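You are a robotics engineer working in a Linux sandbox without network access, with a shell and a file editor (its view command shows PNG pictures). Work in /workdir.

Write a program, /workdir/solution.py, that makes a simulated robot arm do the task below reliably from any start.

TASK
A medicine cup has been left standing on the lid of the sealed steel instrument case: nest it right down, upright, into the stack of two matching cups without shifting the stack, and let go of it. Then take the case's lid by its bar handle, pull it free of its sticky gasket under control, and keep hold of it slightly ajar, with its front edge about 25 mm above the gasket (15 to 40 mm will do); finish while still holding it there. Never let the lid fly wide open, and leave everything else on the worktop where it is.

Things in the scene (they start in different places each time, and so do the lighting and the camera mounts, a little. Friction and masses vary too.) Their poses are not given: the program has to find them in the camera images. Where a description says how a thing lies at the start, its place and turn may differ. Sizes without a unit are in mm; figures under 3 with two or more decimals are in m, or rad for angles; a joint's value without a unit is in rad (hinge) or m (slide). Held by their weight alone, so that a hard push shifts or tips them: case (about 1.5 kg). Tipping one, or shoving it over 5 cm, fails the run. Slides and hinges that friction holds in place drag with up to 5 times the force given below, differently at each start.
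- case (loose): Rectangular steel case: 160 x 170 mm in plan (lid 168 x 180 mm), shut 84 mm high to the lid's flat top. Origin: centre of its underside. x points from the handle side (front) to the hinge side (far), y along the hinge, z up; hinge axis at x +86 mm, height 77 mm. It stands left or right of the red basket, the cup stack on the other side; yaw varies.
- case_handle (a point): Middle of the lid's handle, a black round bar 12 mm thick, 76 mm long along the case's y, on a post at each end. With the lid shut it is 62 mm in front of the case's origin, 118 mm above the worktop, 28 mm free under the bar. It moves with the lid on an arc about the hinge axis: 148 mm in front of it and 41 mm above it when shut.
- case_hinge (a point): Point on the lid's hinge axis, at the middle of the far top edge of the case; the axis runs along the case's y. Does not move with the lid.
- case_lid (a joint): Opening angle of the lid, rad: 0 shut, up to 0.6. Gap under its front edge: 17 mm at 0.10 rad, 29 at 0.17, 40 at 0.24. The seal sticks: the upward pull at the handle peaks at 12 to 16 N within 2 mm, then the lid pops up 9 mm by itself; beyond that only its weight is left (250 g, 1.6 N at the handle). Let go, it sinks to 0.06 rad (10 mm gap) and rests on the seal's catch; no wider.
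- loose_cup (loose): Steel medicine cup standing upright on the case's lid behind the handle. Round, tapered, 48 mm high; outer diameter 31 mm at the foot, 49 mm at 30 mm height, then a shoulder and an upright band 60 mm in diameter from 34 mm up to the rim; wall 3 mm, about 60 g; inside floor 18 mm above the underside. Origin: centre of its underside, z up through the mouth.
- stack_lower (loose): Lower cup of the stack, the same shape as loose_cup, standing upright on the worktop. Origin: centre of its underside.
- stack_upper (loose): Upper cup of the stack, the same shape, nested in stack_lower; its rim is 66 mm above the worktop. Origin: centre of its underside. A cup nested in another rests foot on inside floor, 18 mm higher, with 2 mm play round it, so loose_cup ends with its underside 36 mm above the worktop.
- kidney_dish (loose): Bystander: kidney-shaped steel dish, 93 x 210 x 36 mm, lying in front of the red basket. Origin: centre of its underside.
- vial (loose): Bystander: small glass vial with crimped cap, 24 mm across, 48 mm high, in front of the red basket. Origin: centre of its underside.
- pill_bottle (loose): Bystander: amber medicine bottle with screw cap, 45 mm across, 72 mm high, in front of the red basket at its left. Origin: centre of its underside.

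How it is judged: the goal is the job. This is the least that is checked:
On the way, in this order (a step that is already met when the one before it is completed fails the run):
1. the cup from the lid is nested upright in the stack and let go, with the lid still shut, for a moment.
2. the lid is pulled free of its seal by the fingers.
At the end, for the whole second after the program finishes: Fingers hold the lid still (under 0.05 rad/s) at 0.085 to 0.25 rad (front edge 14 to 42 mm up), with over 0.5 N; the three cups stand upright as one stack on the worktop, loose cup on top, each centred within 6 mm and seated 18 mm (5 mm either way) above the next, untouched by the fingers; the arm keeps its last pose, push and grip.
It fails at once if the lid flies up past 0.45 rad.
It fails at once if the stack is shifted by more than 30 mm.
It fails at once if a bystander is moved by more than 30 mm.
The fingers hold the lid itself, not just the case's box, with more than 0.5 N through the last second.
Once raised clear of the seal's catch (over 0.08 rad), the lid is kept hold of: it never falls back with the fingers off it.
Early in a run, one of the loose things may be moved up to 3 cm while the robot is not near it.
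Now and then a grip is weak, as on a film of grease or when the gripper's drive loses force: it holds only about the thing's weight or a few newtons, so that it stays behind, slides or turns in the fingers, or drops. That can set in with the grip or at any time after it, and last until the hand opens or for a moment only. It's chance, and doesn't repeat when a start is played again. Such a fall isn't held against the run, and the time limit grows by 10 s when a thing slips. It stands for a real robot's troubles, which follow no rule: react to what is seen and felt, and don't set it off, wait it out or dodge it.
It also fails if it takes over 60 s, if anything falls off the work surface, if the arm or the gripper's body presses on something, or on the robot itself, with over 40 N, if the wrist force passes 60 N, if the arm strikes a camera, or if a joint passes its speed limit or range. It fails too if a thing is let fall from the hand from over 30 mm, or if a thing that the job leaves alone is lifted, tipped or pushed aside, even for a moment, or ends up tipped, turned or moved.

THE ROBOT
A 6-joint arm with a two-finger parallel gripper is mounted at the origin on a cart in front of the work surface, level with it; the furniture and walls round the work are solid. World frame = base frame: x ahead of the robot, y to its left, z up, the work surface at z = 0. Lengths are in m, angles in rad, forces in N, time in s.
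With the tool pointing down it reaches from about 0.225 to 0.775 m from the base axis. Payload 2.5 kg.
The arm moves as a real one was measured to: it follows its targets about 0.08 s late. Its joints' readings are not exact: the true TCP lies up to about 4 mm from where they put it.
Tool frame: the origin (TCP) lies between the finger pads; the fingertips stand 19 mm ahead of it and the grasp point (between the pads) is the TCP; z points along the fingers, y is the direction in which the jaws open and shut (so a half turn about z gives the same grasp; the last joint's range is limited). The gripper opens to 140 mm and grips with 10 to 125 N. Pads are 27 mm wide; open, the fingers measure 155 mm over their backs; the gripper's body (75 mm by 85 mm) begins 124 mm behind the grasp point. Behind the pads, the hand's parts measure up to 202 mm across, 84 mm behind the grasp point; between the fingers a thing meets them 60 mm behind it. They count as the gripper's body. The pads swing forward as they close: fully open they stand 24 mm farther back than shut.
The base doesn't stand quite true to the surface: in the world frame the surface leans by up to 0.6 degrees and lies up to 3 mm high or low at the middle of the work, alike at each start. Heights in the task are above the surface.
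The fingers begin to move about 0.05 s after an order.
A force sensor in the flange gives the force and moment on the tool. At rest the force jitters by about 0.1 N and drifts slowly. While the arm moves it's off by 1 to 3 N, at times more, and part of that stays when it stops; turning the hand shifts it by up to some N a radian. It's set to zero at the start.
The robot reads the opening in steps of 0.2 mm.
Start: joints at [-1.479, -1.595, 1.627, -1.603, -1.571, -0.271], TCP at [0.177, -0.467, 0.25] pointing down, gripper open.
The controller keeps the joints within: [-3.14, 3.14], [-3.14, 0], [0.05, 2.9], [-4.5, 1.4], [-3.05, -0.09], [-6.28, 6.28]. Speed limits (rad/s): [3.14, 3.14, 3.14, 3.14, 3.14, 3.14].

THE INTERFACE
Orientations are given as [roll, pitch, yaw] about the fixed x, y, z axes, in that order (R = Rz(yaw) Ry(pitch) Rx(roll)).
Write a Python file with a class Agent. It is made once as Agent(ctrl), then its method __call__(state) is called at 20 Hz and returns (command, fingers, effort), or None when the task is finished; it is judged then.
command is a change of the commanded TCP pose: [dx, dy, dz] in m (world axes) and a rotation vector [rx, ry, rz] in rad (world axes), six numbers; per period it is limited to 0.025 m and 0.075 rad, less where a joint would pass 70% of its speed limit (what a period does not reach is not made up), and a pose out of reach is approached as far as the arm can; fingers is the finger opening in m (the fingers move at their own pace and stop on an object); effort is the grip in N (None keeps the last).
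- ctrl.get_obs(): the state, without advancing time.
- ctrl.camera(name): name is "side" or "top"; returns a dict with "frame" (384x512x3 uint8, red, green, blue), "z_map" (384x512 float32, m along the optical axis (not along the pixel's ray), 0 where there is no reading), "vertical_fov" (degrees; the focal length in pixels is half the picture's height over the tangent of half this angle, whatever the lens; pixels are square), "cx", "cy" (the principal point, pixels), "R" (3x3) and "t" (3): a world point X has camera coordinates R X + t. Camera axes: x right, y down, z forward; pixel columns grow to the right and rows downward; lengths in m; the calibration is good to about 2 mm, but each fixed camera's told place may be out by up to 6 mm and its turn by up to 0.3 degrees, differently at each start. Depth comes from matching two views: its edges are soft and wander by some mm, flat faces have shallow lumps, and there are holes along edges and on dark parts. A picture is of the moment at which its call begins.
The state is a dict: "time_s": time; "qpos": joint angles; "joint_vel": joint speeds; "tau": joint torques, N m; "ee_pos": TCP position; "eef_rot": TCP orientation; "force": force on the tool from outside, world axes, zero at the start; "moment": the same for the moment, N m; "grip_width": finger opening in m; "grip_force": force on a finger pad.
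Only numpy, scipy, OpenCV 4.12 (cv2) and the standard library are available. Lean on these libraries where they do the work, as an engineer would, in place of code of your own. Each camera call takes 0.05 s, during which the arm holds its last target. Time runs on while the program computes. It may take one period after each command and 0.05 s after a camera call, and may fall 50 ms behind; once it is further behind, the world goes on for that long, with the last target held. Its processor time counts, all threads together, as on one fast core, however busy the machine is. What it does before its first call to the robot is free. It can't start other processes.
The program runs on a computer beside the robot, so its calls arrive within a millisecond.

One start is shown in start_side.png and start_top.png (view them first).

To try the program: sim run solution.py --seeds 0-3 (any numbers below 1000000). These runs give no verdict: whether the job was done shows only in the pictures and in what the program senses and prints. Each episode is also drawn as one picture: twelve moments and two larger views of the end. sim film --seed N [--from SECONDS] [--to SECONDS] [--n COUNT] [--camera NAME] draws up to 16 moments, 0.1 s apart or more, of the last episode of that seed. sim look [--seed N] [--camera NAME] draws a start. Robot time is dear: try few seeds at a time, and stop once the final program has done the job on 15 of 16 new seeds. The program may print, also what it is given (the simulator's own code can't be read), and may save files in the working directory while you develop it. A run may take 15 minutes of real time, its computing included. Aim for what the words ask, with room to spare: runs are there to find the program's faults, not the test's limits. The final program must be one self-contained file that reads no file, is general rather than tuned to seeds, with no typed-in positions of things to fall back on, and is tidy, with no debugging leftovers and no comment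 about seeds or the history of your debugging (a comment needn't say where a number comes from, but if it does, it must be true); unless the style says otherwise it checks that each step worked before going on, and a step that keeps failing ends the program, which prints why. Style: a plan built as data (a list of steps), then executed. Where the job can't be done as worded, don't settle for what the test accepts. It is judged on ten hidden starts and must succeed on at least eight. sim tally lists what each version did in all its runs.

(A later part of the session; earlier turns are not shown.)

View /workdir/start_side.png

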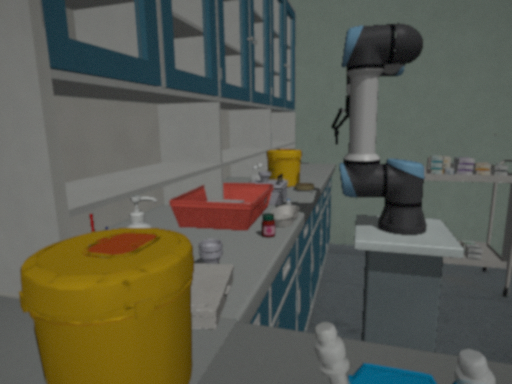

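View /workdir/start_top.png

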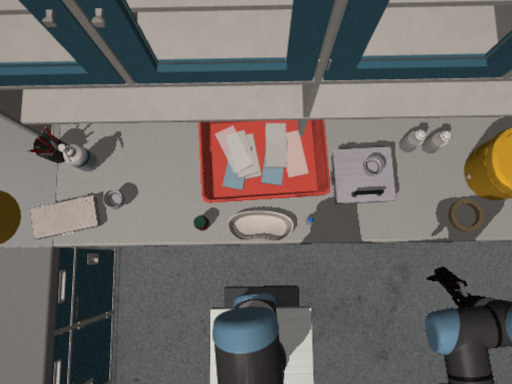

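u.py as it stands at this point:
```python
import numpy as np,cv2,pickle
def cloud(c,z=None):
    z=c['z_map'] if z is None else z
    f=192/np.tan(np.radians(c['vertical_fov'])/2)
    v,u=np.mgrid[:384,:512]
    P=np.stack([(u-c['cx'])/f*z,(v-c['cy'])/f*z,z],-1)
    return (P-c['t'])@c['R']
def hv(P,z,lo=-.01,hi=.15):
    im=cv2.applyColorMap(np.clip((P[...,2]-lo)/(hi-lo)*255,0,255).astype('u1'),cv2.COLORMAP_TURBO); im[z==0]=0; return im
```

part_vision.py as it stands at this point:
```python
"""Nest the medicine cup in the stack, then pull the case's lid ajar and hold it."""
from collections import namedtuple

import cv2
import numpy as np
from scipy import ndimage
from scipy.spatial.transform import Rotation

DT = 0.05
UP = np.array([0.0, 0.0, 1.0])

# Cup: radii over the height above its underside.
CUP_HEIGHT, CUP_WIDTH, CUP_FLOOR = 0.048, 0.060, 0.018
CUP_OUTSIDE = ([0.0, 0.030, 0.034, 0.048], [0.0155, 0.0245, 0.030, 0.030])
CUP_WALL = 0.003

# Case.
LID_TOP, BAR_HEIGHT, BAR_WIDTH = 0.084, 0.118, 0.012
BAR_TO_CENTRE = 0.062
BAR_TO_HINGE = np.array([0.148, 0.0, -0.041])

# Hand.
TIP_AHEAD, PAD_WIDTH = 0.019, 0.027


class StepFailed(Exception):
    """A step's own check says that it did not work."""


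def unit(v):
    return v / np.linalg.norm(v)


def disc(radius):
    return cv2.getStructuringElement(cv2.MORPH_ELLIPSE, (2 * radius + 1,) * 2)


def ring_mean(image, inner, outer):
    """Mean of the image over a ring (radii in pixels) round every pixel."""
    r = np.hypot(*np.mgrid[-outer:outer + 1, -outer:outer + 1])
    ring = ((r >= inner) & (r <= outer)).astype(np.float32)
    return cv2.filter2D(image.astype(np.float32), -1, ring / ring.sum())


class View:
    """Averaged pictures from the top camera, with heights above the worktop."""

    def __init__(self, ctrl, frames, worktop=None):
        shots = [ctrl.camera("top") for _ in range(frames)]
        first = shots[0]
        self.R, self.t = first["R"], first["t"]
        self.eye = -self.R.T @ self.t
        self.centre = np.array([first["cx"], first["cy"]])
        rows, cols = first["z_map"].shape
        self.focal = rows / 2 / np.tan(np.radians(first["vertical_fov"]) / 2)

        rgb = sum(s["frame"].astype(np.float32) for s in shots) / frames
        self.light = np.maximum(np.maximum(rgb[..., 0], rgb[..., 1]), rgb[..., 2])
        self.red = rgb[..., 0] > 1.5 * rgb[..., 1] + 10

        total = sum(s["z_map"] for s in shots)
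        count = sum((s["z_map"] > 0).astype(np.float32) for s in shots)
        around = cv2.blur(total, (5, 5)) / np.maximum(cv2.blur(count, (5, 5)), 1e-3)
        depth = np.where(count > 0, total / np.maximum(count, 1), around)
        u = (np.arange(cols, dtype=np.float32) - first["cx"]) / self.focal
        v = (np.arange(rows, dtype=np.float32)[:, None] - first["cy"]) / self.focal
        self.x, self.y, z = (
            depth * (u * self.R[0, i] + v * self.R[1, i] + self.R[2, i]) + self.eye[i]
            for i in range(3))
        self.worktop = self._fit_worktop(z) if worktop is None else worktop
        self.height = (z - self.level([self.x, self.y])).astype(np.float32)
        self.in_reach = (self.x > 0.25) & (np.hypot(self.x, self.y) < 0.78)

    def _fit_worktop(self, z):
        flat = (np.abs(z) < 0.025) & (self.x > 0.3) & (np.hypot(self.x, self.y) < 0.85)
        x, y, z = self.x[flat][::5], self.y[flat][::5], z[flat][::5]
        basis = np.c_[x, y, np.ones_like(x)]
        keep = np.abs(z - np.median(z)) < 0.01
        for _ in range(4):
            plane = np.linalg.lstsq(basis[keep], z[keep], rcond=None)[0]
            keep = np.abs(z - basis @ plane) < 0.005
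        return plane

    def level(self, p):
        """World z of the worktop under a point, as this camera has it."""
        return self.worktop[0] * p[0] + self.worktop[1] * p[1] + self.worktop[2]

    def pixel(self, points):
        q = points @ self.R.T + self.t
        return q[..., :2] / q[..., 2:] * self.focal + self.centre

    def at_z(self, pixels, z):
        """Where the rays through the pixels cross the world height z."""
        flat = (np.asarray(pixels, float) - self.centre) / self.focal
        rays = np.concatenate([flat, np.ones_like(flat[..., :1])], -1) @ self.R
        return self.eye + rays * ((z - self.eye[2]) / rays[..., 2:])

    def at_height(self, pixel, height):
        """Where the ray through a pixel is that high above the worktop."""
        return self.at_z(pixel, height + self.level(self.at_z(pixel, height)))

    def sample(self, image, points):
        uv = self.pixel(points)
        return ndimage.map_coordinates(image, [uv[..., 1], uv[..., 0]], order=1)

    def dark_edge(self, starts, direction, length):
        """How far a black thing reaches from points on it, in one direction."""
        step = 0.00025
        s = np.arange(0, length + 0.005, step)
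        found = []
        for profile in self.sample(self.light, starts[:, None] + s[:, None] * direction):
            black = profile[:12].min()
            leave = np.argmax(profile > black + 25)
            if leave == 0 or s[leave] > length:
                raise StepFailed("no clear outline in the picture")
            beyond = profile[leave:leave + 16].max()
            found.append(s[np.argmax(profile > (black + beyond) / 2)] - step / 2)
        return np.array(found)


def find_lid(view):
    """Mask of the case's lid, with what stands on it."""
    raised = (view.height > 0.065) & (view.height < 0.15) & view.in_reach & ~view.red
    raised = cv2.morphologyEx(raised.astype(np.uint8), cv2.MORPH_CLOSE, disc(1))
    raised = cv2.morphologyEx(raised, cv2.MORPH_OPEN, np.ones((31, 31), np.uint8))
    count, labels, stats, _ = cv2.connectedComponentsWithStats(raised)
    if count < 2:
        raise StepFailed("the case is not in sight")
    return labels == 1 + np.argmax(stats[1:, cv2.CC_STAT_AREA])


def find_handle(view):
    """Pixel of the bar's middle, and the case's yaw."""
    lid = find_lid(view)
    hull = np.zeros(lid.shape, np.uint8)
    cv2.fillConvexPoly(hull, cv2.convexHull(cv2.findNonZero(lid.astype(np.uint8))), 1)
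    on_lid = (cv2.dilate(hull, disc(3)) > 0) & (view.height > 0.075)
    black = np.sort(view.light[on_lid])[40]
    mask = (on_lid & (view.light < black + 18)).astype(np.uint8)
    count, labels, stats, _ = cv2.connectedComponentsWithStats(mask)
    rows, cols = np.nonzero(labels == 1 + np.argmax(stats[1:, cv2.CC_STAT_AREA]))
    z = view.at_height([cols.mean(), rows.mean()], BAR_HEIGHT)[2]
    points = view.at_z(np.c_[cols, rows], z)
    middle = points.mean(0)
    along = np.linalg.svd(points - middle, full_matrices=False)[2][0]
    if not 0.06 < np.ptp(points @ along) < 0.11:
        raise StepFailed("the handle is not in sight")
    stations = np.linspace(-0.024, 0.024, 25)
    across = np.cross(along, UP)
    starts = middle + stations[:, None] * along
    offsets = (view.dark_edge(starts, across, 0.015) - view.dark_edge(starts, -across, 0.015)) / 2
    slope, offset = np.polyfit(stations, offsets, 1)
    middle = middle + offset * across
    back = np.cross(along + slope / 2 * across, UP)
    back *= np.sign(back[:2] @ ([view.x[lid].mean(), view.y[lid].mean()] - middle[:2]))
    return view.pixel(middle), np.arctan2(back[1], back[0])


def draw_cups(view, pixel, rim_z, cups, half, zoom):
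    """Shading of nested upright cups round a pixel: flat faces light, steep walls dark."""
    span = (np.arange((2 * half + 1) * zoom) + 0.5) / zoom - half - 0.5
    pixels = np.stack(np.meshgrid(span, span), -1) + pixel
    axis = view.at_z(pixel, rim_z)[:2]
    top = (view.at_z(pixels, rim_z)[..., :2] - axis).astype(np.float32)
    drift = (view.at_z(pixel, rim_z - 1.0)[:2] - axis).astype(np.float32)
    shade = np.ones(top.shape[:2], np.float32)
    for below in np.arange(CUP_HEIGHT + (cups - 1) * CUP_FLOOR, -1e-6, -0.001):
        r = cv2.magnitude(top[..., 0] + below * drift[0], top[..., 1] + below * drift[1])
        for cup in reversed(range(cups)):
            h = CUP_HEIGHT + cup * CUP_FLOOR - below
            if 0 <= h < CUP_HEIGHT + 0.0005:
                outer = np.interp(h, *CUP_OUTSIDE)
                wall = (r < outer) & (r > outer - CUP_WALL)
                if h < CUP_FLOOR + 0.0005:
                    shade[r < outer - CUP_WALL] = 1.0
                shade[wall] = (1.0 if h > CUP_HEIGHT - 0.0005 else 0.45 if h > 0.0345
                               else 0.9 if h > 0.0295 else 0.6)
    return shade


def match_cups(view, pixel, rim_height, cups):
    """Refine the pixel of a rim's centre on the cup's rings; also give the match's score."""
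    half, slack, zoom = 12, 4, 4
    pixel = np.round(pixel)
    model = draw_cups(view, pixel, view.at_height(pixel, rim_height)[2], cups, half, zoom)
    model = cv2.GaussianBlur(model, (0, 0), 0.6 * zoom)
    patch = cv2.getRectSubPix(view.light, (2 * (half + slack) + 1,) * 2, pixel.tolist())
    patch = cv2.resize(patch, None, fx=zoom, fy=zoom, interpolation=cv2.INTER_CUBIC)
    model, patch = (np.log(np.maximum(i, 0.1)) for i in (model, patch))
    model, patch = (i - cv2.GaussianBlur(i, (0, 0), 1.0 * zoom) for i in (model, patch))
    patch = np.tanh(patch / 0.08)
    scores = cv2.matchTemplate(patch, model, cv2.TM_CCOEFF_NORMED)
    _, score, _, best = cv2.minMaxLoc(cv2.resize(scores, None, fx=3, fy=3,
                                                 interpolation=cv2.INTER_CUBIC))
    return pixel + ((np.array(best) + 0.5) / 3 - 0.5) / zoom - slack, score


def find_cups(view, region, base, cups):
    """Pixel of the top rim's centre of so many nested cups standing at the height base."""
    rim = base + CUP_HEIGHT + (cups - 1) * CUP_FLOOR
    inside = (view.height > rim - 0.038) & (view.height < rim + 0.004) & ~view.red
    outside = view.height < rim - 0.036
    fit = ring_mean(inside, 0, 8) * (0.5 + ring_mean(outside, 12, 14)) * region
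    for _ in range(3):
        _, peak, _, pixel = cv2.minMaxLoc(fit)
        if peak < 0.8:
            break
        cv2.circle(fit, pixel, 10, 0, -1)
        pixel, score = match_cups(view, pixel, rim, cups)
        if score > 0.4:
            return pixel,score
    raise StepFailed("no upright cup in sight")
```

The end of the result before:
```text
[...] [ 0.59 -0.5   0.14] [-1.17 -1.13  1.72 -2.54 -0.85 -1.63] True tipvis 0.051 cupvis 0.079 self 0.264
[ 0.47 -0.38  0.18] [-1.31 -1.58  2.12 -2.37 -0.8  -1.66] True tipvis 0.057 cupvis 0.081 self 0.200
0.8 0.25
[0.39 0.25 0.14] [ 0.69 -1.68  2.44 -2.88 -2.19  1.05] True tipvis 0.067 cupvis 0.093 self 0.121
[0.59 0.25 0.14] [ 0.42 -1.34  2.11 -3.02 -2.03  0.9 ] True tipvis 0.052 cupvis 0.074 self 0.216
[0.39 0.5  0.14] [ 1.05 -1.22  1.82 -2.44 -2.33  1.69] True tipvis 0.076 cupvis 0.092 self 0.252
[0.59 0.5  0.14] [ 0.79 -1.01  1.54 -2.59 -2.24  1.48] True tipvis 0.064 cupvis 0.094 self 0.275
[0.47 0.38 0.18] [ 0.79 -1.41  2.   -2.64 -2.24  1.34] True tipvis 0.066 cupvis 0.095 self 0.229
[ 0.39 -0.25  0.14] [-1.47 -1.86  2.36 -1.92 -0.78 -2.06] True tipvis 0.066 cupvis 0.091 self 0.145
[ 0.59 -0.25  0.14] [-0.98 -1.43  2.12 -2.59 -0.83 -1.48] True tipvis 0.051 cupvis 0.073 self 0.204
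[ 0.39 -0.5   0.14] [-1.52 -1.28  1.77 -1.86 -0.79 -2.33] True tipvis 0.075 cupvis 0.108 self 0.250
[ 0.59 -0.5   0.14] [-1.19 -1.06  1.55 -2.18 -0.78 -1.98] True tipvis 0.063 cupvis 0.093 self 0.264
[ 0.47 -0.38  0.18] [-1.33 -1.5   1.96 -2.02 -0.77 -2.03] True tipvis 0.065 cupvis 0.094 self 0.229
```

```bash
cd /workdir; sed -i 's/return pixel,score/return pixel/' part_vision.py; cat > part_ctl.py <<'E'


def tip_ahead(opening):
    """How far the fingertips stand ahead of the TCP; the pads swing back as they open."""
    return TIP_AHEAD - 0.024 * (opening / 0.14) ** 2.3


def pointing_down(yaw):
    return Rotation.from_euler("xyz", [np.pi, 0.0, yaw])


class Arm:
    """Motions as generators that yield one command per period."""

    def __init__(self, state):
        self.state = state
        self.opening, self.effort = state["grip_width"], 30.0
        self.resync()

    def resync(self):
        self.pos = np.array(self.state["ee_pos"])
        self.rot = Rotation.from_euler("xyz", self.state["eef_rot"])

    @property
    def width(self):
        return self.state["grip_width"]

    def step_to(self, pos, rot=None):
        rot = self.rot if rot is None else rot
        command = np.r_[pos - self.pos, (rot * self.rot.inv()).as_rotvec()]
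        self.pos, self.rot = np.array(pos), rot
        return command

    def wait(self, seconds):
        for _ in range(round(seconds / DT)):
            yield np.zeros(6)

    def glide(self, pos, rot=None, speed=0.42, via=None):
        rot = self.rot if rot is None else rot
        start, first, pos = self.pos, self.rot, np.array(pos)
        bend = np.zeros(3) if via is None else via - (start + pos) / 2
        turn = (rot * first.inv()).as_rotvec()
        s = np.linspace(0, 1, 101)[:, None]
        path = start + s * (pos - start) + 4 * s * (1 - s) * bend
        run = np.r_[0, np.cumsum(np.linalg.norm(np.diff(path, axis=0), axis=1) + 1e-9)]
        cruise = max(run[-1] / speed, np.linalg.norm(turn) / 1.2, 0.1)
        ramp = np.hanning(round(min(0.45, max(cruise, 0.25)) / DT) + 2)[1:-1]
        pace = np.convolve(np.ones(int(np.ceil(cruise / DT))), ramp)
        for done in np.cumsum(pace) / pace.sum():
            point = np.array([np.interp(done * run[-1], run, axis) for axis in path.T])
            yield self.step_to(point, Rotation.from_rotvec(done * turn) * first)

    def move(self, pos, rot=None, speed=0.42, via=None):
        rot = self.rot if rot is None else rot
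        for _ in range(2):
            yield from self.glide(pos, rot, speed, via)
            yield from self.wait(0.2)
            turned = Rotation.from_euler("xyz", self.state["eef_rot"]) * rot.inv()
            if np.linalg.norm(self.state["ee_pos"] - pos) < 0.0012 and turned.magnitude() < 0.01:
                return
            yield from self.wait(0.2)
            self.resync()
            print('resync',self.pos-pos)
            via = None
        raise StepFailed("the arm did not reach its target")

    def mean_force(self, periods=4):
        readings = []
        for _ in range(periods):
            yield np.zeros(6)
            readings.append(self.state["force"])
        return np.mean(readings, axis=0)

    def fingers(self, opening, effort=None):
        self.opening, self.effort = opening, effort or self.effort
        yield from self.wait(0.15)
        for _ in range(30):
            before = self.width
            yield np.zeros(6)
            if abs(self.width - before) < 0.0003:
                return

    def touch_down(self, lowest, speed=0.012):
        zero = yield from self.mean_force()
        while self.pos[2] > lowest:
            yield self.step_to(self.pos - speed * DT * UP)
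            if self.state["force"][2] - zero[2] > 3.0:
                z = self.state["ee_pos"][2]
                yield self.step_to(np.r_[self.pos[:2], z + 0.0003])
                return z
        return None


class Agent:
    def __init__(self, ctrl):
        self.ctrl = ctrl
        self.arm = None
        self.worktop = None
        self.shift = {}

    def __call__(self, state):
        if self.arm is None:
            self.arm = Arm(state)
            self.script = self.execute()
        self.arm.state = state
        command = next(self.script, None)
        return None if command is None else (command, self.arm.opening, self.arm.effort)

    def look(self, frames=3):
        return View(self.ctrl, frames, self.worktop)

    def locate(self, view, pixel, height):
        p = view.at_height(pixel, height)
        return view.at_z(pixel, p[2] + self.rise) + self.shift[np.sign(p[1])]

    def sight(self, view, p, z):
        arm = self.arm
        side = np.sign(p[1])
        pos = np.array([p[0] - 0.035, p[1] + 0.035 * side, z])
        ahead = unit(np.array([0.625, -0.16 * side, -0.765]))
        jaws = unit(np.cross(ahead, view.eye - pos))
        face = np.cross(jaws, ahead)
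        rot = Rotation.from_matrix(np.c_[face, jaws, ahead])
        arm.opening = 0.0
        if np.sign(arm.pos[1]) != side:
            via = np.array([0.56, (arm.pos[1] + pos[1]) / 2, 0.24])
        else:
            via = (arm.pos + pos) / 2 + 0.04 * UP
        yield from arm.move(pos, rot, via=via)
        shifts = []
        for _ in range(3):
            view = self.look(1)
            tip = arm.state["ee_pos"] + TIP_AHEAD * ahead + PAD_WIDTH / 2 * face
            out = unit(np.cross(jaws, tip - view.eye)); out *= np.sign(out @ ahead)
            a, b = np.meshgrid(np.arange(-0.025, 0.025, 0.001), np.arange(-0.025, 0.025, 0.001), indexing="ij")
            grid = tip + a[..., None] * out + b[..., None] * jaws
            light = view.sample(view.light, grid)
            labels, _ = ndimage.label(light < light.min() + 20)
            hand = labels == 1 + np.argmax(np.bincount(labels[0], minlength=2)[1:])
            end = a[hand].max()
            seen = grid[hand & (a > end - 0.008)].mean(0)
            starts = seen - np.linspace(0.0, 0.008, 9)[:, None] * out
            l, r = view.dark_edge(starts, jaws, 0.025), view.dark_edge(starts, -jaws, 0.025)
            seen += np.mean(l - r) / 2 * jaws
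            starts = seen - 0.004 * out + np.linspace(-0.003, 0.003, 5)[:, None] * jaws
            seen += (view.dark_edge(starts, out, 0.02).mean() - 0.004) * out
            shifts.append(tip - view.at_z(view.pixel(seen), tip[2]))
            print('shift', (shifts[-1] * 1000).round(2), ((l + r) * 1000).round(1))
            yield arm.step_to(arm.pos + [0.0011, 0.0011, 0])
            yield from arm.wait(0.2)
        self.shift[side] = np.mean(shifts, 0)

    def execute(self):
        arm = self.arm
        view = self.look()
        self.worktop = view.worktop
        self.rise = 0
        lid = find_lid(view)
        side = np.sign(view.y[lid].mean())
        far = view.in_reach & (view.y * side < 0)
        cup = view.at_height(find_cups(view, lid, LID_TOP, 1), LID_TOP + CUP_HEIGHT)
        stack = view.at_height(find_cups(view, far, 0, 2), 0.066)
        yield from self.sight(view, stack, 0.15)
        yield from self.sight(view, cup, 0.185)
        view = self.look()
        cp = find_cups(view, find_lid(view), LID_TOP, 1)
        cup2 = self.locate(view, cp, LID_TOP + CUP_HEIGHT)
        print(cup, cup2)
        arm.opening = 0.085
        yield from arm.move(cup2 + 0.04 * UP, pointing_down(0))
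        yield from arm.move(cup2 + (-0.048 + 0.014 + tip_ahead(0.085)) * UP)
        z = yield from arm.touch_down(arm.pos[2] - 0.03)
        lidz = z - tip_ahead(arm.width)
        self.rise = lidz - LID_TOP - view.level(cup2)
        print('lid z', lidz, self.rise, arm.state['time_s'])
        cup = self.locate(view, cp, LID_TOP + CUP_HEIGHT)
        above = tip_ahead(0.06) - 0.013
        yield from arm.move(cup + above * UP)
        yield from arm.fingers(0.0, 30)
        print('width', arm.width, arm.state['grip_force'])
        yield from arm.move(arm.pos + 0.06 * UP)
        print('width', arm.width, arm.state['grip_force'])
        view = self.look()
        sp = find_cups(view, far, 0, 2)
        stack = self.locate(view, sp, 0.066)
        seat = stack + (0.018 + above) * UP
        yield from arm.move(seat + 0.09 * UP, pointing_down(-side * np.pi / 2), via=np.array([0.6, (cup[1] + stack[1]) / 2, 0.19]))
        yield from arm.move(seat + 0.012 * UP, speed=0.1)
        z = yield from arm.touch_down(seat[2] - 0.008)
        print('seat', z and z - seat[2], arm.width, arm.state['time_s'])
        yield from arm.wait(0.15)
        yield from arm.fingers(0.076)
        yield from arm.move(seat + 0.1 * UP)
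        view = self.look()
        hp, yaw = find_handle(view)
        bar = self.locate(view, hp, BAR_HEIGHT)
        arm.opening = 0.04
        rot = pointing_down(yaw - side * np.pi / 2)
        yield from arm.move(bar + 0.06 * UP, rot, via=np.array([0.55, (bar[1] + stack[1]) / 2, 0.2]))
        view = self.look()
        sp3 = find_cups(view, far, 0, 3)
        print('stack', stack, (self.locate(view, sp3, 0.084) - stack) * 1000)
        yield from arm.move(bar - 0.004 * UP, speed=0.15)
        zero = yield from arm.mean_force()
        yield from arm.fingers(0.0, 60)
        f = yield from arm.mean_force()
        print('bar', arm.width, f - zero, arm.state['time_s'])
        frame = Rotation.from_euler("z", yaw)
        hinge, axis = bar + frame.apply(BAR_TO_HINGE), frame.apply([0, 1, 0])
        p0 = arm.pos
        for a in np.r_[np.arange(0, 0.07, 0.002), np.arange(0.07, 0.147, 0.004)]:
            turn = Rotation.from_rotvec(a * axis)
            yield arm.step_to(hinge + turn.apply(p0 - hinge), turn * rot)
            print(round(a, 3), ((arm.state['ee_pos'] - p0) * 1000).round(1), frame.inv().apply(arm.state['force'] - zero).round(1), arm.width, round(arm.state['grip_force'], 1))
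        yield from arm.wait(0.5)
        f = yield from arm.mean_force()
        print(f - zero)
        self.look()
E
cat > dev_tail.py <<'E'


import pickle, os
_Base = Agent
class _Rec:
    def __init__(s, c): s.c = c; s.shots = []
    def get_obs(s): return s.c.get_obs()
    def camera(s, n):
        d = s.c.camera(n); s.shots.append((n, s.c.get_obs(), d)); return d
class Agent(_Base):
    def __init__(s, ctrl):
        s.rec = _Rec(ctrl); s.log = []; super().__init__(s.rec)
    def __call__(s, st):
        s.log.append(st)
        try: r = super().__call__(st)
        except Exception:
            import traceback; print(traceback.format_exc()); r = None
        if r is None:
            s.rec.camera('side')
            k = '/workdir/data/r_%.4f.pkl' % abs(s.rec.shots[0][2]['t'][1])
            pickle.dump((s.log, s.rec.shots), open(k, 'wb')); print(k)
        return r
E
cat part_vision.py part_ctl.py dev_tail.py > dev.py; sim run dev.py --seeds 0
```

```text
seed 0: ran (26.87 s, 0.12 s of it while the program computed)
  peaks (forces smoothed over 0.04 s; joint_speed as a share of its limit): {'wrist_N': 8.96, 'joint_speed': 0.65}
  printed:
    shift [-3.63  3.2   0.  ] [13.8 13.8 13.5 12.8 12.5 12.5 13.  13.3 14. ]
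    shift [-3.75  3.31  0.  ] [13.  13.3 13.  12.5 11.8 11.8 12.2 12.2 12.2]
    shift [-3.67  3.16  0.  ] [13.5 13.  13.  12.5 12.5 12.2 12.5 13.  13.5]
    shift [-4.86 -4.38  0.  ] [12.8 12.2 12.8 13.3 13.  12.8 12.5 12.8 13. ]
    shift [-4.65 -4.66 -0.  ] [12.5 12.8 13.  12.8 12.8 13.  13.3 13.5 13. ]
    shift [-4.68 -4.42 -0.  ] [12.5 12.8 12.8 12.8 12.8 13.  13.  12.8 13. ]
    [0.57706313 0.33660137 0.13533923] [0.5720829  0.33210288 0.13534121]
    lid z 0.08673330686996811 -0.0006215039682340535 10.4083
    width 0.05865 30.319809478969546
    width 0.05865 30.23555464547826
    seat 0.0008574052256823533 0.05865 16.7083
    stack [ 0.4836452  -0.29328774  0.06591094] [ 1.89302319  3.1557543  18.00231457]
    bar 0.00897 [-1.21627511  0.68501841  2.19218849] 21.8583
    0.0 [-0.1  0.2  0.2] [-1.3  0.3  2.2] 0.00897 59.5
    0.002 [-0.1  0.1  0.2] [-0.9  0.8  0.9] 0.00897 59.4
    0.004 [-0.1  0.1  0.3] [-0.4  1.2 -1.8] 0.00897 59.0
    0.006 [-0.1  0.1  0.4] [-0.3  1.5 -2.4] 0.00897 59.0
    0.008 [0.  0.1 0.6] [-0.2  1.2 -2.5] 0.00897 59.0
    0.01 [0.1 0.1 0.9] [-0.6  1.5 -3.4] 0.00897 58.9
    0.012 [0.1 0.  1.1] [-0.   1.8 -4.5] 0.00897 58.8
    0.014 [0.2 0.  1.3] [-0.3  2.1 -5.1] 0.00897 58.7
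    0.016 [ 0.2 -0.   1.6] [-0.1  2.  -5.8] 0.00897 58.7
    0.018 [ 0.2 -0.1  1.8] [-0.4  2.1 -6.2] 0.00897 58.6
    0.02 [ 0.3 -0.1  2. ] [ 0.   2.  -6.8] 0.00897 58.6
    0.022 [ 0.3 -0.2  2.3] [-0.3  2.1 -7.1] 0.00897 58.6
    0.024 [ 0.4 -0.2  2.5] [-0.4  1.9 -7. ] 0.00897 58.6
    0.026 [ 0.4 -0.2  2.8] [-0.1  1.3 -7.1] 0.00897 58.6
    0.028 [ 0.5 -0.3  3.1] [-0.9  1.2 -6.8] 0.00897 58.6
    0.03 [ 0.6 -0.3  3.4] [-0.6  1.  -6.3] 0.00897 58.7
    0.032 [ 0.7 -0.3  3.8] [-0.2  1.  -5.4] 0.00897 58.8
    0.034 [ 0.8 -0.3  4.1] [-1.3  0.5 -3.9] 0.00897 58.9
    0.036 [ 0.9 -0.4  4.5] [-1.3  0.2 -2.6] 0.00897 59.1
    0.038 [ 1.  -0.4  4.9] [-1.1  0.2 -1.2] 0.00897 59.2
    0.04 [ 1.1 -0.4  5.3] [-1.8 -0.4  0.5] 0.00897 59.3
    0.042 [ 1.3 -0.5  5.7] [-1.9 -0.9  0.8] 0.00897 59.4
    0.044 [ 1.4 -0.5  6.1] [-1.7 -1.3  1.7] 0.00897 59.4
    0.046 [ 1.5 -0.6  6.4] [-1.3 -1.9  1.6] 0.00897 59.4
    0.048 [ 1.6 -0.6  6.7] [-1.  -1.5  1. ] 0.00897 59.4
    0.05 [ 1.7 -0.6  7. ] [-1.2 -1.2  0.5] 0.00897 59.3
    0.052 [ 1.8 -0.7  7.2] [-1.1 -0.7 -0.5] 0.00897 59.3
    0.054 [ 1.8 -0.7  7.5] [-0.9 -0.5 -1.2] 0.00897 59.2
    0.056 [ 1.9 -0.7  7.7] [-0.8  0.1 -2.2] 0.00897 59.1
    0.058 [ 2.  -0.7  8. ] [-0.3  0.2 -2.9] 0.00897 59.0
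    0.06 [ 2.  -0.8  8.2] [-0.6  0.1 -2.9] 0.00897 59.0
    0.062 [ 2.1 -0.8  8.5] [-0.4  0.2 -2.6] 0.00897 59.0
    0.064 [ 2.2 -0.8  8.8] [-0.6  0.5 -2.8] 0.00897 59.0
    0.066 [ 2.3 -0.9  9. ] [ 0.   0.3 -2.9] 0.00897 59.0
    0.068 [ 2.4 -0.9  9.3] [-0.1 -0.1 -3.3] 0.00897 59.0
    0.07 [ 2.5 -0.9  9.6] [-0.4 -0.4 -3.3] 0.00897 59.0
    0.074 [ 2.6 -1.   9.9] [-0.4 -0.4 -3.2] 0.00897 59.0
    0.078 [ 2.7 -1.  10.4] [ 0.1  0.1 -3.3] 0.00897 59.0
    0.082 [ 2.9 -1.1 11. ] [ 0.2  0.2 -3.5] 0.00897 59.0
    0.086 [ 3.1 -1.1 11.5] [ 0.1  0.1 -3.7] 0.00897 59.0
    0.09 [ 3.3 -1.2 12.1] [ 0.2  0.1 -3.6] 0.00897 59.0
    0.094 [ 3.5 -1.3 12.7] [ 0.3  0.8 -3.9] 0.00897 59.0
    0.098 [ 3.7 -1.3 13.3] [-0.5  0.1 -3.7] 0.00897 59.0
    0.102 [ 3.8 -1.4 13.8] [-0.   0.2 -4.5] 0.00897 59.0
    0.106 [ 4.  -1.5 14.4] [ 0.2  0.7 -3.7] 0.00897 59.0
    0.11 [ 4.2 -1.5 15. ] [ 0.2  0.4 -3.3] 0.00897 59.0
    0.114 [ 4.4 -1.6 15.6] [ 0.3  0.3 -3.6] 0.00897 59.0
    0.118 [ 4.6 -1.7 16.1] [ 0.8  0.5 -3.7] 0.00897 59.0
    0.122 [ 4.9 -1.8 16.7] [ 0.4 -0.2 -3.6] 0.00897 59.0
    0.126 [ 5.1 -1.8 17.3] [ 0.2  0.1 -3.4] 0.00897 59.0
    0.13 [ 5.3 -1.9 17.8] [ 0.   0.1 -3.2] 0.00897 59.0
    0.134 [ 5.5 -2.  18.4] [-0.3 -0.4 -3.5] 0.00897 59.0
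    0.138 [ 5.7 -2.  19. ] [-0.4 -0.1 -3.3] 0.00897 59.0
    0.142 [ 5.9 -2.1 19.6] [-0.5  0.8 -3.3] 0.00897 59.0
    0.146 [ 6.1 -2.2 20.1] [ 0.2  1.1 -3.2] 0.00897 59.0
    [-0.15098744  0.95421644 -3.43551712]
    /workdir/data/r_0.5320.pkl
seed 0 drawn, picture: /workdir/pics/film_12_0.png
1 run
```

View /workdir/pics/film_12_0.png

```bash
cd /workdir; python3 -c "
from u import *
log,sh=pickle.load(open('data/r_0.5320.pkl','rb'))
np.set_printoptions(precision=2,suppress=True,linewidth=200)
for s in log:
  if 9.2<s['time_s']<11.9 or 15.2<s['time_s']<17.4: print(round(s['time_s'],2),s['ee_pos']*1000,s['force'],s['grip_width'],round(s['grip_force'],1))
s=sh[-1][2]['frame'];t=sh[-2][2]['frame']
cv2.imwrite('pics/m.png',np.hstack([cv2.resize(s[140:280,130:270,::-1],None,fx=6,fy=6,interpolation=cv2.INTER_CUBIC),cv2.resize(t[100:240,70:210,::-1],None,fx=6,fy=6,interpolation=cv2.INTER_CUBIC)]))
"
```

View /workdir/pics/m.png

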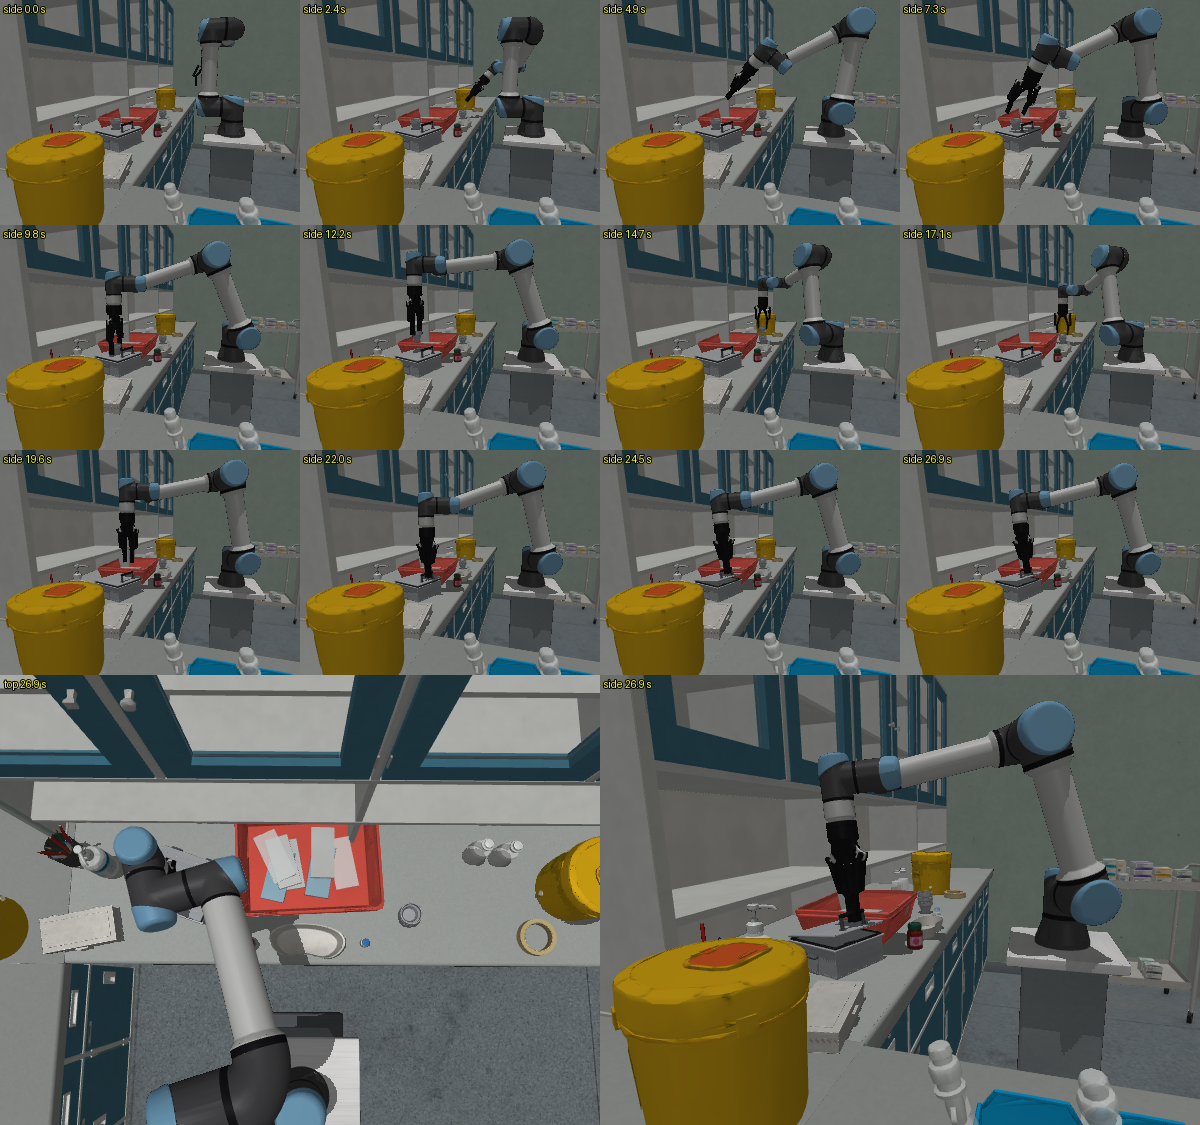

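```text
9.21 [572.11 332.11 111.78] [-9.21 -4.1  -0.  ] 0.08510000000000001 0.0
9.26 [572.09 332.1  111.18] [-9.08 -3.77  0.51] 0.08510000000000001 0.0
9.31 [572.08 332.1  110.56] [-8.9  -4.1   0.32] 0.08510000000000001 0.0
9.36 [572.08 332.1  109.96] [-8.54 -3.22  0.15] 0.08510000000000001 0.0
9.41 [572.08 332.1  109.36] [-9.04 -3.56  0.38] 0.08510000000000001 0.0
9.46 [572.08 332.1  108.76] [-8.96 -3.83  0.18] 0.08510000000000001 0.0
9.51 [572.08 332.1  108.16] [-8.69 -3.69 -0.4 ] 0.08510000000000001 0.0
9.56 [572.08 332.1  107.57] [-8.61 -3.72 -0.05] 0.08510000000000001 0.0
9.61 [572.08 332.11 106.97] [-8.59 -4.14  0.32] 0.08510000000000001 0.0
9.66 [572.09 332.1  106.37] [-8.88 -4.54  0.15] 0.08510000000000001 0.0
9.71 [572.08 332.1  105.76] [-9.04 -4.22 -0.23] 0.08510000000000001 0.0
9.76 [572.08 332.1  105.16] [-8.85 -4.43  0.07] 0.08510000000000001 0.0
9.81 [572.09 332.1  104.57] [-8.96 -4.48  0.24] 0.08510000000000001 0.0
9.86 [572.08 332.1  103.96] [-9.26 -4.11  0.2 ] 0.08510000000000001 0.0
9.91 [572.08 332.1  103.36] [-9.07 -4.14  0.44] 0.08510000000000001 0.0
9.96 [572.08 332.1  102.76] [-9.02 -4.46  0.53] 0.08510000000000001 0.0
10.01 [572.08 332.11 102.16] [-9.35 -4.23  0.17] 0.08510000000000001 0.0
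10.06 [572.09 332.1  101.57] [-8.76 -3.46  0.43] 0.08510000000000001 0.0
10.11 [572.08 332.11 100.96] [-9.19 -3.68  0.62] 0.08510000000000001 0.0
10.16 [572.08 332.1  100.36] [-8.76 -3.3   0.34] 0.08510000000000001 0.0
10.21 [572.08 332.1   99.76] [-9.03 -3.64  0.03] 0.08510000000000001 0.0
10.26 [572.09 332.1   99.16] [-9.22 -3.82  0.07] 0.08510000000000001 0.0
10.31 [572.08 332.1   98.56] [-8.73 -4.33  0.06] 0.08510000000000001 0.0
10.36 [572.14 332.09  98.1 ] [-11.54  -4.74   9.  ] 0.08510000000000001 4.3
10.41 [572.15 332.11  98.1 ] [-12.45  -4.53   9.19] 0.08510000000000001 4.5
10.46 [572.05 332.11  98.49] [-8.68 -3.68 -0.4 ] 0.08510000000000001 0.0
10.51 [571.89 332.05  99.86] [-8.91 -3.85 -1.75] 0.08510000000000001 0.0
10.56 [571.65 331.98 104.45] [-8.68 -3.73 -2.83] 0.08510000000000001 0.0
10.61 [571.69 332.03 113.26] [-8.48 -4.77 -1.55] 0.08510000000000001 0.0
10.66 [572.1  332.22 123.92] [-7.66 -4.99  1.79] 0.08510000000000001 0.0
10.71 [572.56 332.41 132.35] [-8.84 -4.31  3.46] 0.08510000000000001 0.0
10.76 [572.69 332.46 136.47] [-9.73 -4.16  2.08] 0.08510000000000001 0.0
10.81 [572.53 332.4  137.54] [-9.29 -3.85  0.49] 0.08510000000000001 0.0
10.86 [572.34 332.33 137.55] [-9.16 -3.62  0.08] 0.08510000000000001 0.0
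10.91 [572.26 332.3  137.43] [-8.73 -3.53 -0.05] 0.08510000000000001 0.0
10.96 [572.23 332.28 137.36] [-9.03 -3.48 -0.4 ] 0.08510000000000001 0.0
11.01 [572.21 332.27 137.32] [-9.01 -3.44 -0.46] 0.07498 0.0
11.06 [572.22 332.33 137.33] [-7.88 -4.61  0.12] 0.06256 0.0
11.11 [572.43 332.32 137.74] [-9.36 -3.7   1.45] 0.05865 30.2
11.16 [572.42 332.32 137.69] [-9.43 -3.8   2.9 ] 0.05865 30.3
11.21 [572.34 332.29 137.8 ] [-8.98 -3.36 -1.02] 0.05865 30.1
11.26 [571.99 332.19 138.84] [-9.84 -4.31 -3.58] 0.05865 30.2
11.31 [571.66 332.07 143.54] [-9.29 -4.33 -4.89] 0.05865 30.2
11.36 [571.59 332.04 153.79] [-9.49 -4.42 -4.01] 0.05865 30.2
11.41 [571.93 332.16 168.31] [-8.18 -5.12 -2.59] 0.05865 30.2
11.46 [572.45 332.35 182.55] [-7.96 -4.44  1.01] 0.05865 30.2
11.51 [572.76 332.47 192.23] [-8.73 -3.62  1.27] 0.05865 30.2
11.56 [572.73 332.47 196.53] [-9.21 -3.67  1.2 ] 0.05865 30.2
11.61 [572.5  332.38 197.53] [-9.14 -3.62 -0.53] 0.05865 30.2
11.66 [572.3  332.3  197.47] [-8.84 -3.68 -0.73] 0.05865 30.2
11.71 [572.21 332.27 197.32] [-8.78 -3.54 -0.86] 0.05865 30.2
15.21 [ 483.52 -293.17   99.43] [ 2.25 -1.31 -0.86] 0.05865 30.2
15.26 [ 483.52 -293.17   98.68] [ 2.33 -1.23 -0.63] 0.05865 30.3
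15.31 [ 483.55 -293.22   98.43] [ 2.44 -1.27 -0.66] 0.05865 30.2
15.36 [ 483.57 -293.24   98.39] [ 2.62 -1.46 -0.63] 0.05865 30.2
15.41 [ 483.59 -293.25   98.39] [ 2.59 -1.47 -0.36] 0.05865 30.2
15.46 [ 483.6  -293.26   98.41] [ 2.68 -1.21 -0.33] 0.05865 30.2
15.51 [ 483.6  -293.27   98.42] [ 2.43 -1.47 -0.75] 0.05865 30.2
15.56 [ 483.6  -293.27   98.42] [ 2.33 -1.59 -0.49] 0.05865 30.2
15.61 [ 483.6  -293.26   98.41] [ 2.24 -1.47 -0.73] 0.05865 30.2
15.66 [ 483.6  -293.26   98.42] [ 2.56 -1.34 -0.91] 0.05865 30.2
15.71 [ 483.61 -293.28   98.38] [ 2.75 -1.11 -0.08] 0.05865 30.2
15.76 [ 483.64 -293.3    98.04] [ 3.08 -1.2  -0.43] 0.05865 30.2
15.81 [ 483.62 -293.29   97.49] [ 2.39 -1.47 -0.63] 0.05865 30.2
15.86 [ 483.61 -293.28   96.88] [ 2.19 -1.05 -0.8 ] 0.05865 30.2
15.91 [ 483.61 -293.28   96.27] [ 2.15 -0.46 -0.91] 0.05865 30.2
15.96 [ 483.6  -293.27   95.67] [ 2.35 -0.63 -0.79] 0.05865 30.2
16.01 [ 483.6  -293.26   95.06] [ 2.18 -0.53 -0.39] 0.05865 30.2
16.06 [ 483.6  -293.27   94.46] [ 2.74 -0.95 -0.73] 0.05865 30.2
16.11 [ 483.61 -293.27   93.87] [ 2.32 -0.81 -0.73] 0.05865 30.2
16.16 [ 483.6  -293.27   93.26] [ 2.37 -0.64 -0.87] 0.05865 30.2
16.21 [ 483.6  -293.27   92.66] [ 2.35 -1.17 -0.91] 0.05865 30.2
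16.26 [ 483.6  -293.27   92.07] [ 2.48 -0.87 -0.49] 0.05865 30.2
16.31 [ 483.6  -293.26   91.46] [ 2.16 -1.4  -0.42] 0.05865 30.2
16.36 [ 483.6  -293.27   90.87] [ 2.25 -1.11 -0.37] 0.05865 30.2
16.41 [ 483.6  -293.27   90.26] [ 1.94 -1.23 -0.45] 0.05865 30.2
16.46 [ 483.6  -293.28   89.67] [ 2.41 -1.31 -0.4 ] 0.05865 30.2
16.51 [ 483.6  -293.29   89.07] [ 2.71 -0.74 -0.72] 0.05865 30.2
16.56 [ 483.6  -293.29   88.48] [ 2.53 -1.18 -0.79] 0.05865 30.2
16.61 [ 483.6  -293.31   87.88] [ 2.8  -0.89 -1.01] 0.05865 30.2
16.66 [ 483.62 -293.38   87.35] [ 1.85 -1.34  4.13] 0.05865 30.6
16.71 [ 483.73 -293.63   87.27] [ 1.47 -1.12  6.09] 0.05865 30.7
16.76 [ 483.68 -293.47   87.51] [ 2.3  -0.58 -0.4 ] 0.05865 30.3
16.81 [ 483.64 -293.35   87.62] [ 2.22 -0.59 -1.18] 0.05865 30.2
16.86 [ 483.63 -293.33   87.62] [ 2.54 -0.95 -0.93] 0.05865 30.2
16.91 [ 483.61 -293.31   87.61] [ 2.76 -1.05 -0.79] 0.05865 30.3
16.96 [ 483.62 -293.29   87.61] [ 2.51 -0.81 -0.27] 0.06854 0.0
17.01 [ 483.65 -293.3    87.64] [ 2.74 -0.9  -0.26] 0.07567 0.0
17.06 [ 483.65 -293.29   87.65] [ 2.65 -0.63 -0.13] 0.07590000000000001 0.0
17.11 [ 483.58 -293.23   87.77] [ 2.54 -0.74 -0.46] 0.07590000000000001 0.0
17.16 [ 483.45 -293.11   89.14] [ 2.23 -0.52 -2.13] 0.07590000000000001 0.0
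17.21 [ 483.22 -292.9    94.  ] [ 2.59 -1.   -4.32] 0.07590000000000001 0.0
17.26 [ 483.12 -292.82  104.35] [ 2.46 -1.29 -3.74] 0.07590000000000001 0.0
17.31 [ 483.28 -292.97  119.99] [ 0.73 -0.96 -2.33] 0.07590000000000001 0.0
17.36 [ 483.6  -293.26  138.63] [ 1.79 -1.75 -0.88] 0.07590000000000001 0.0
```

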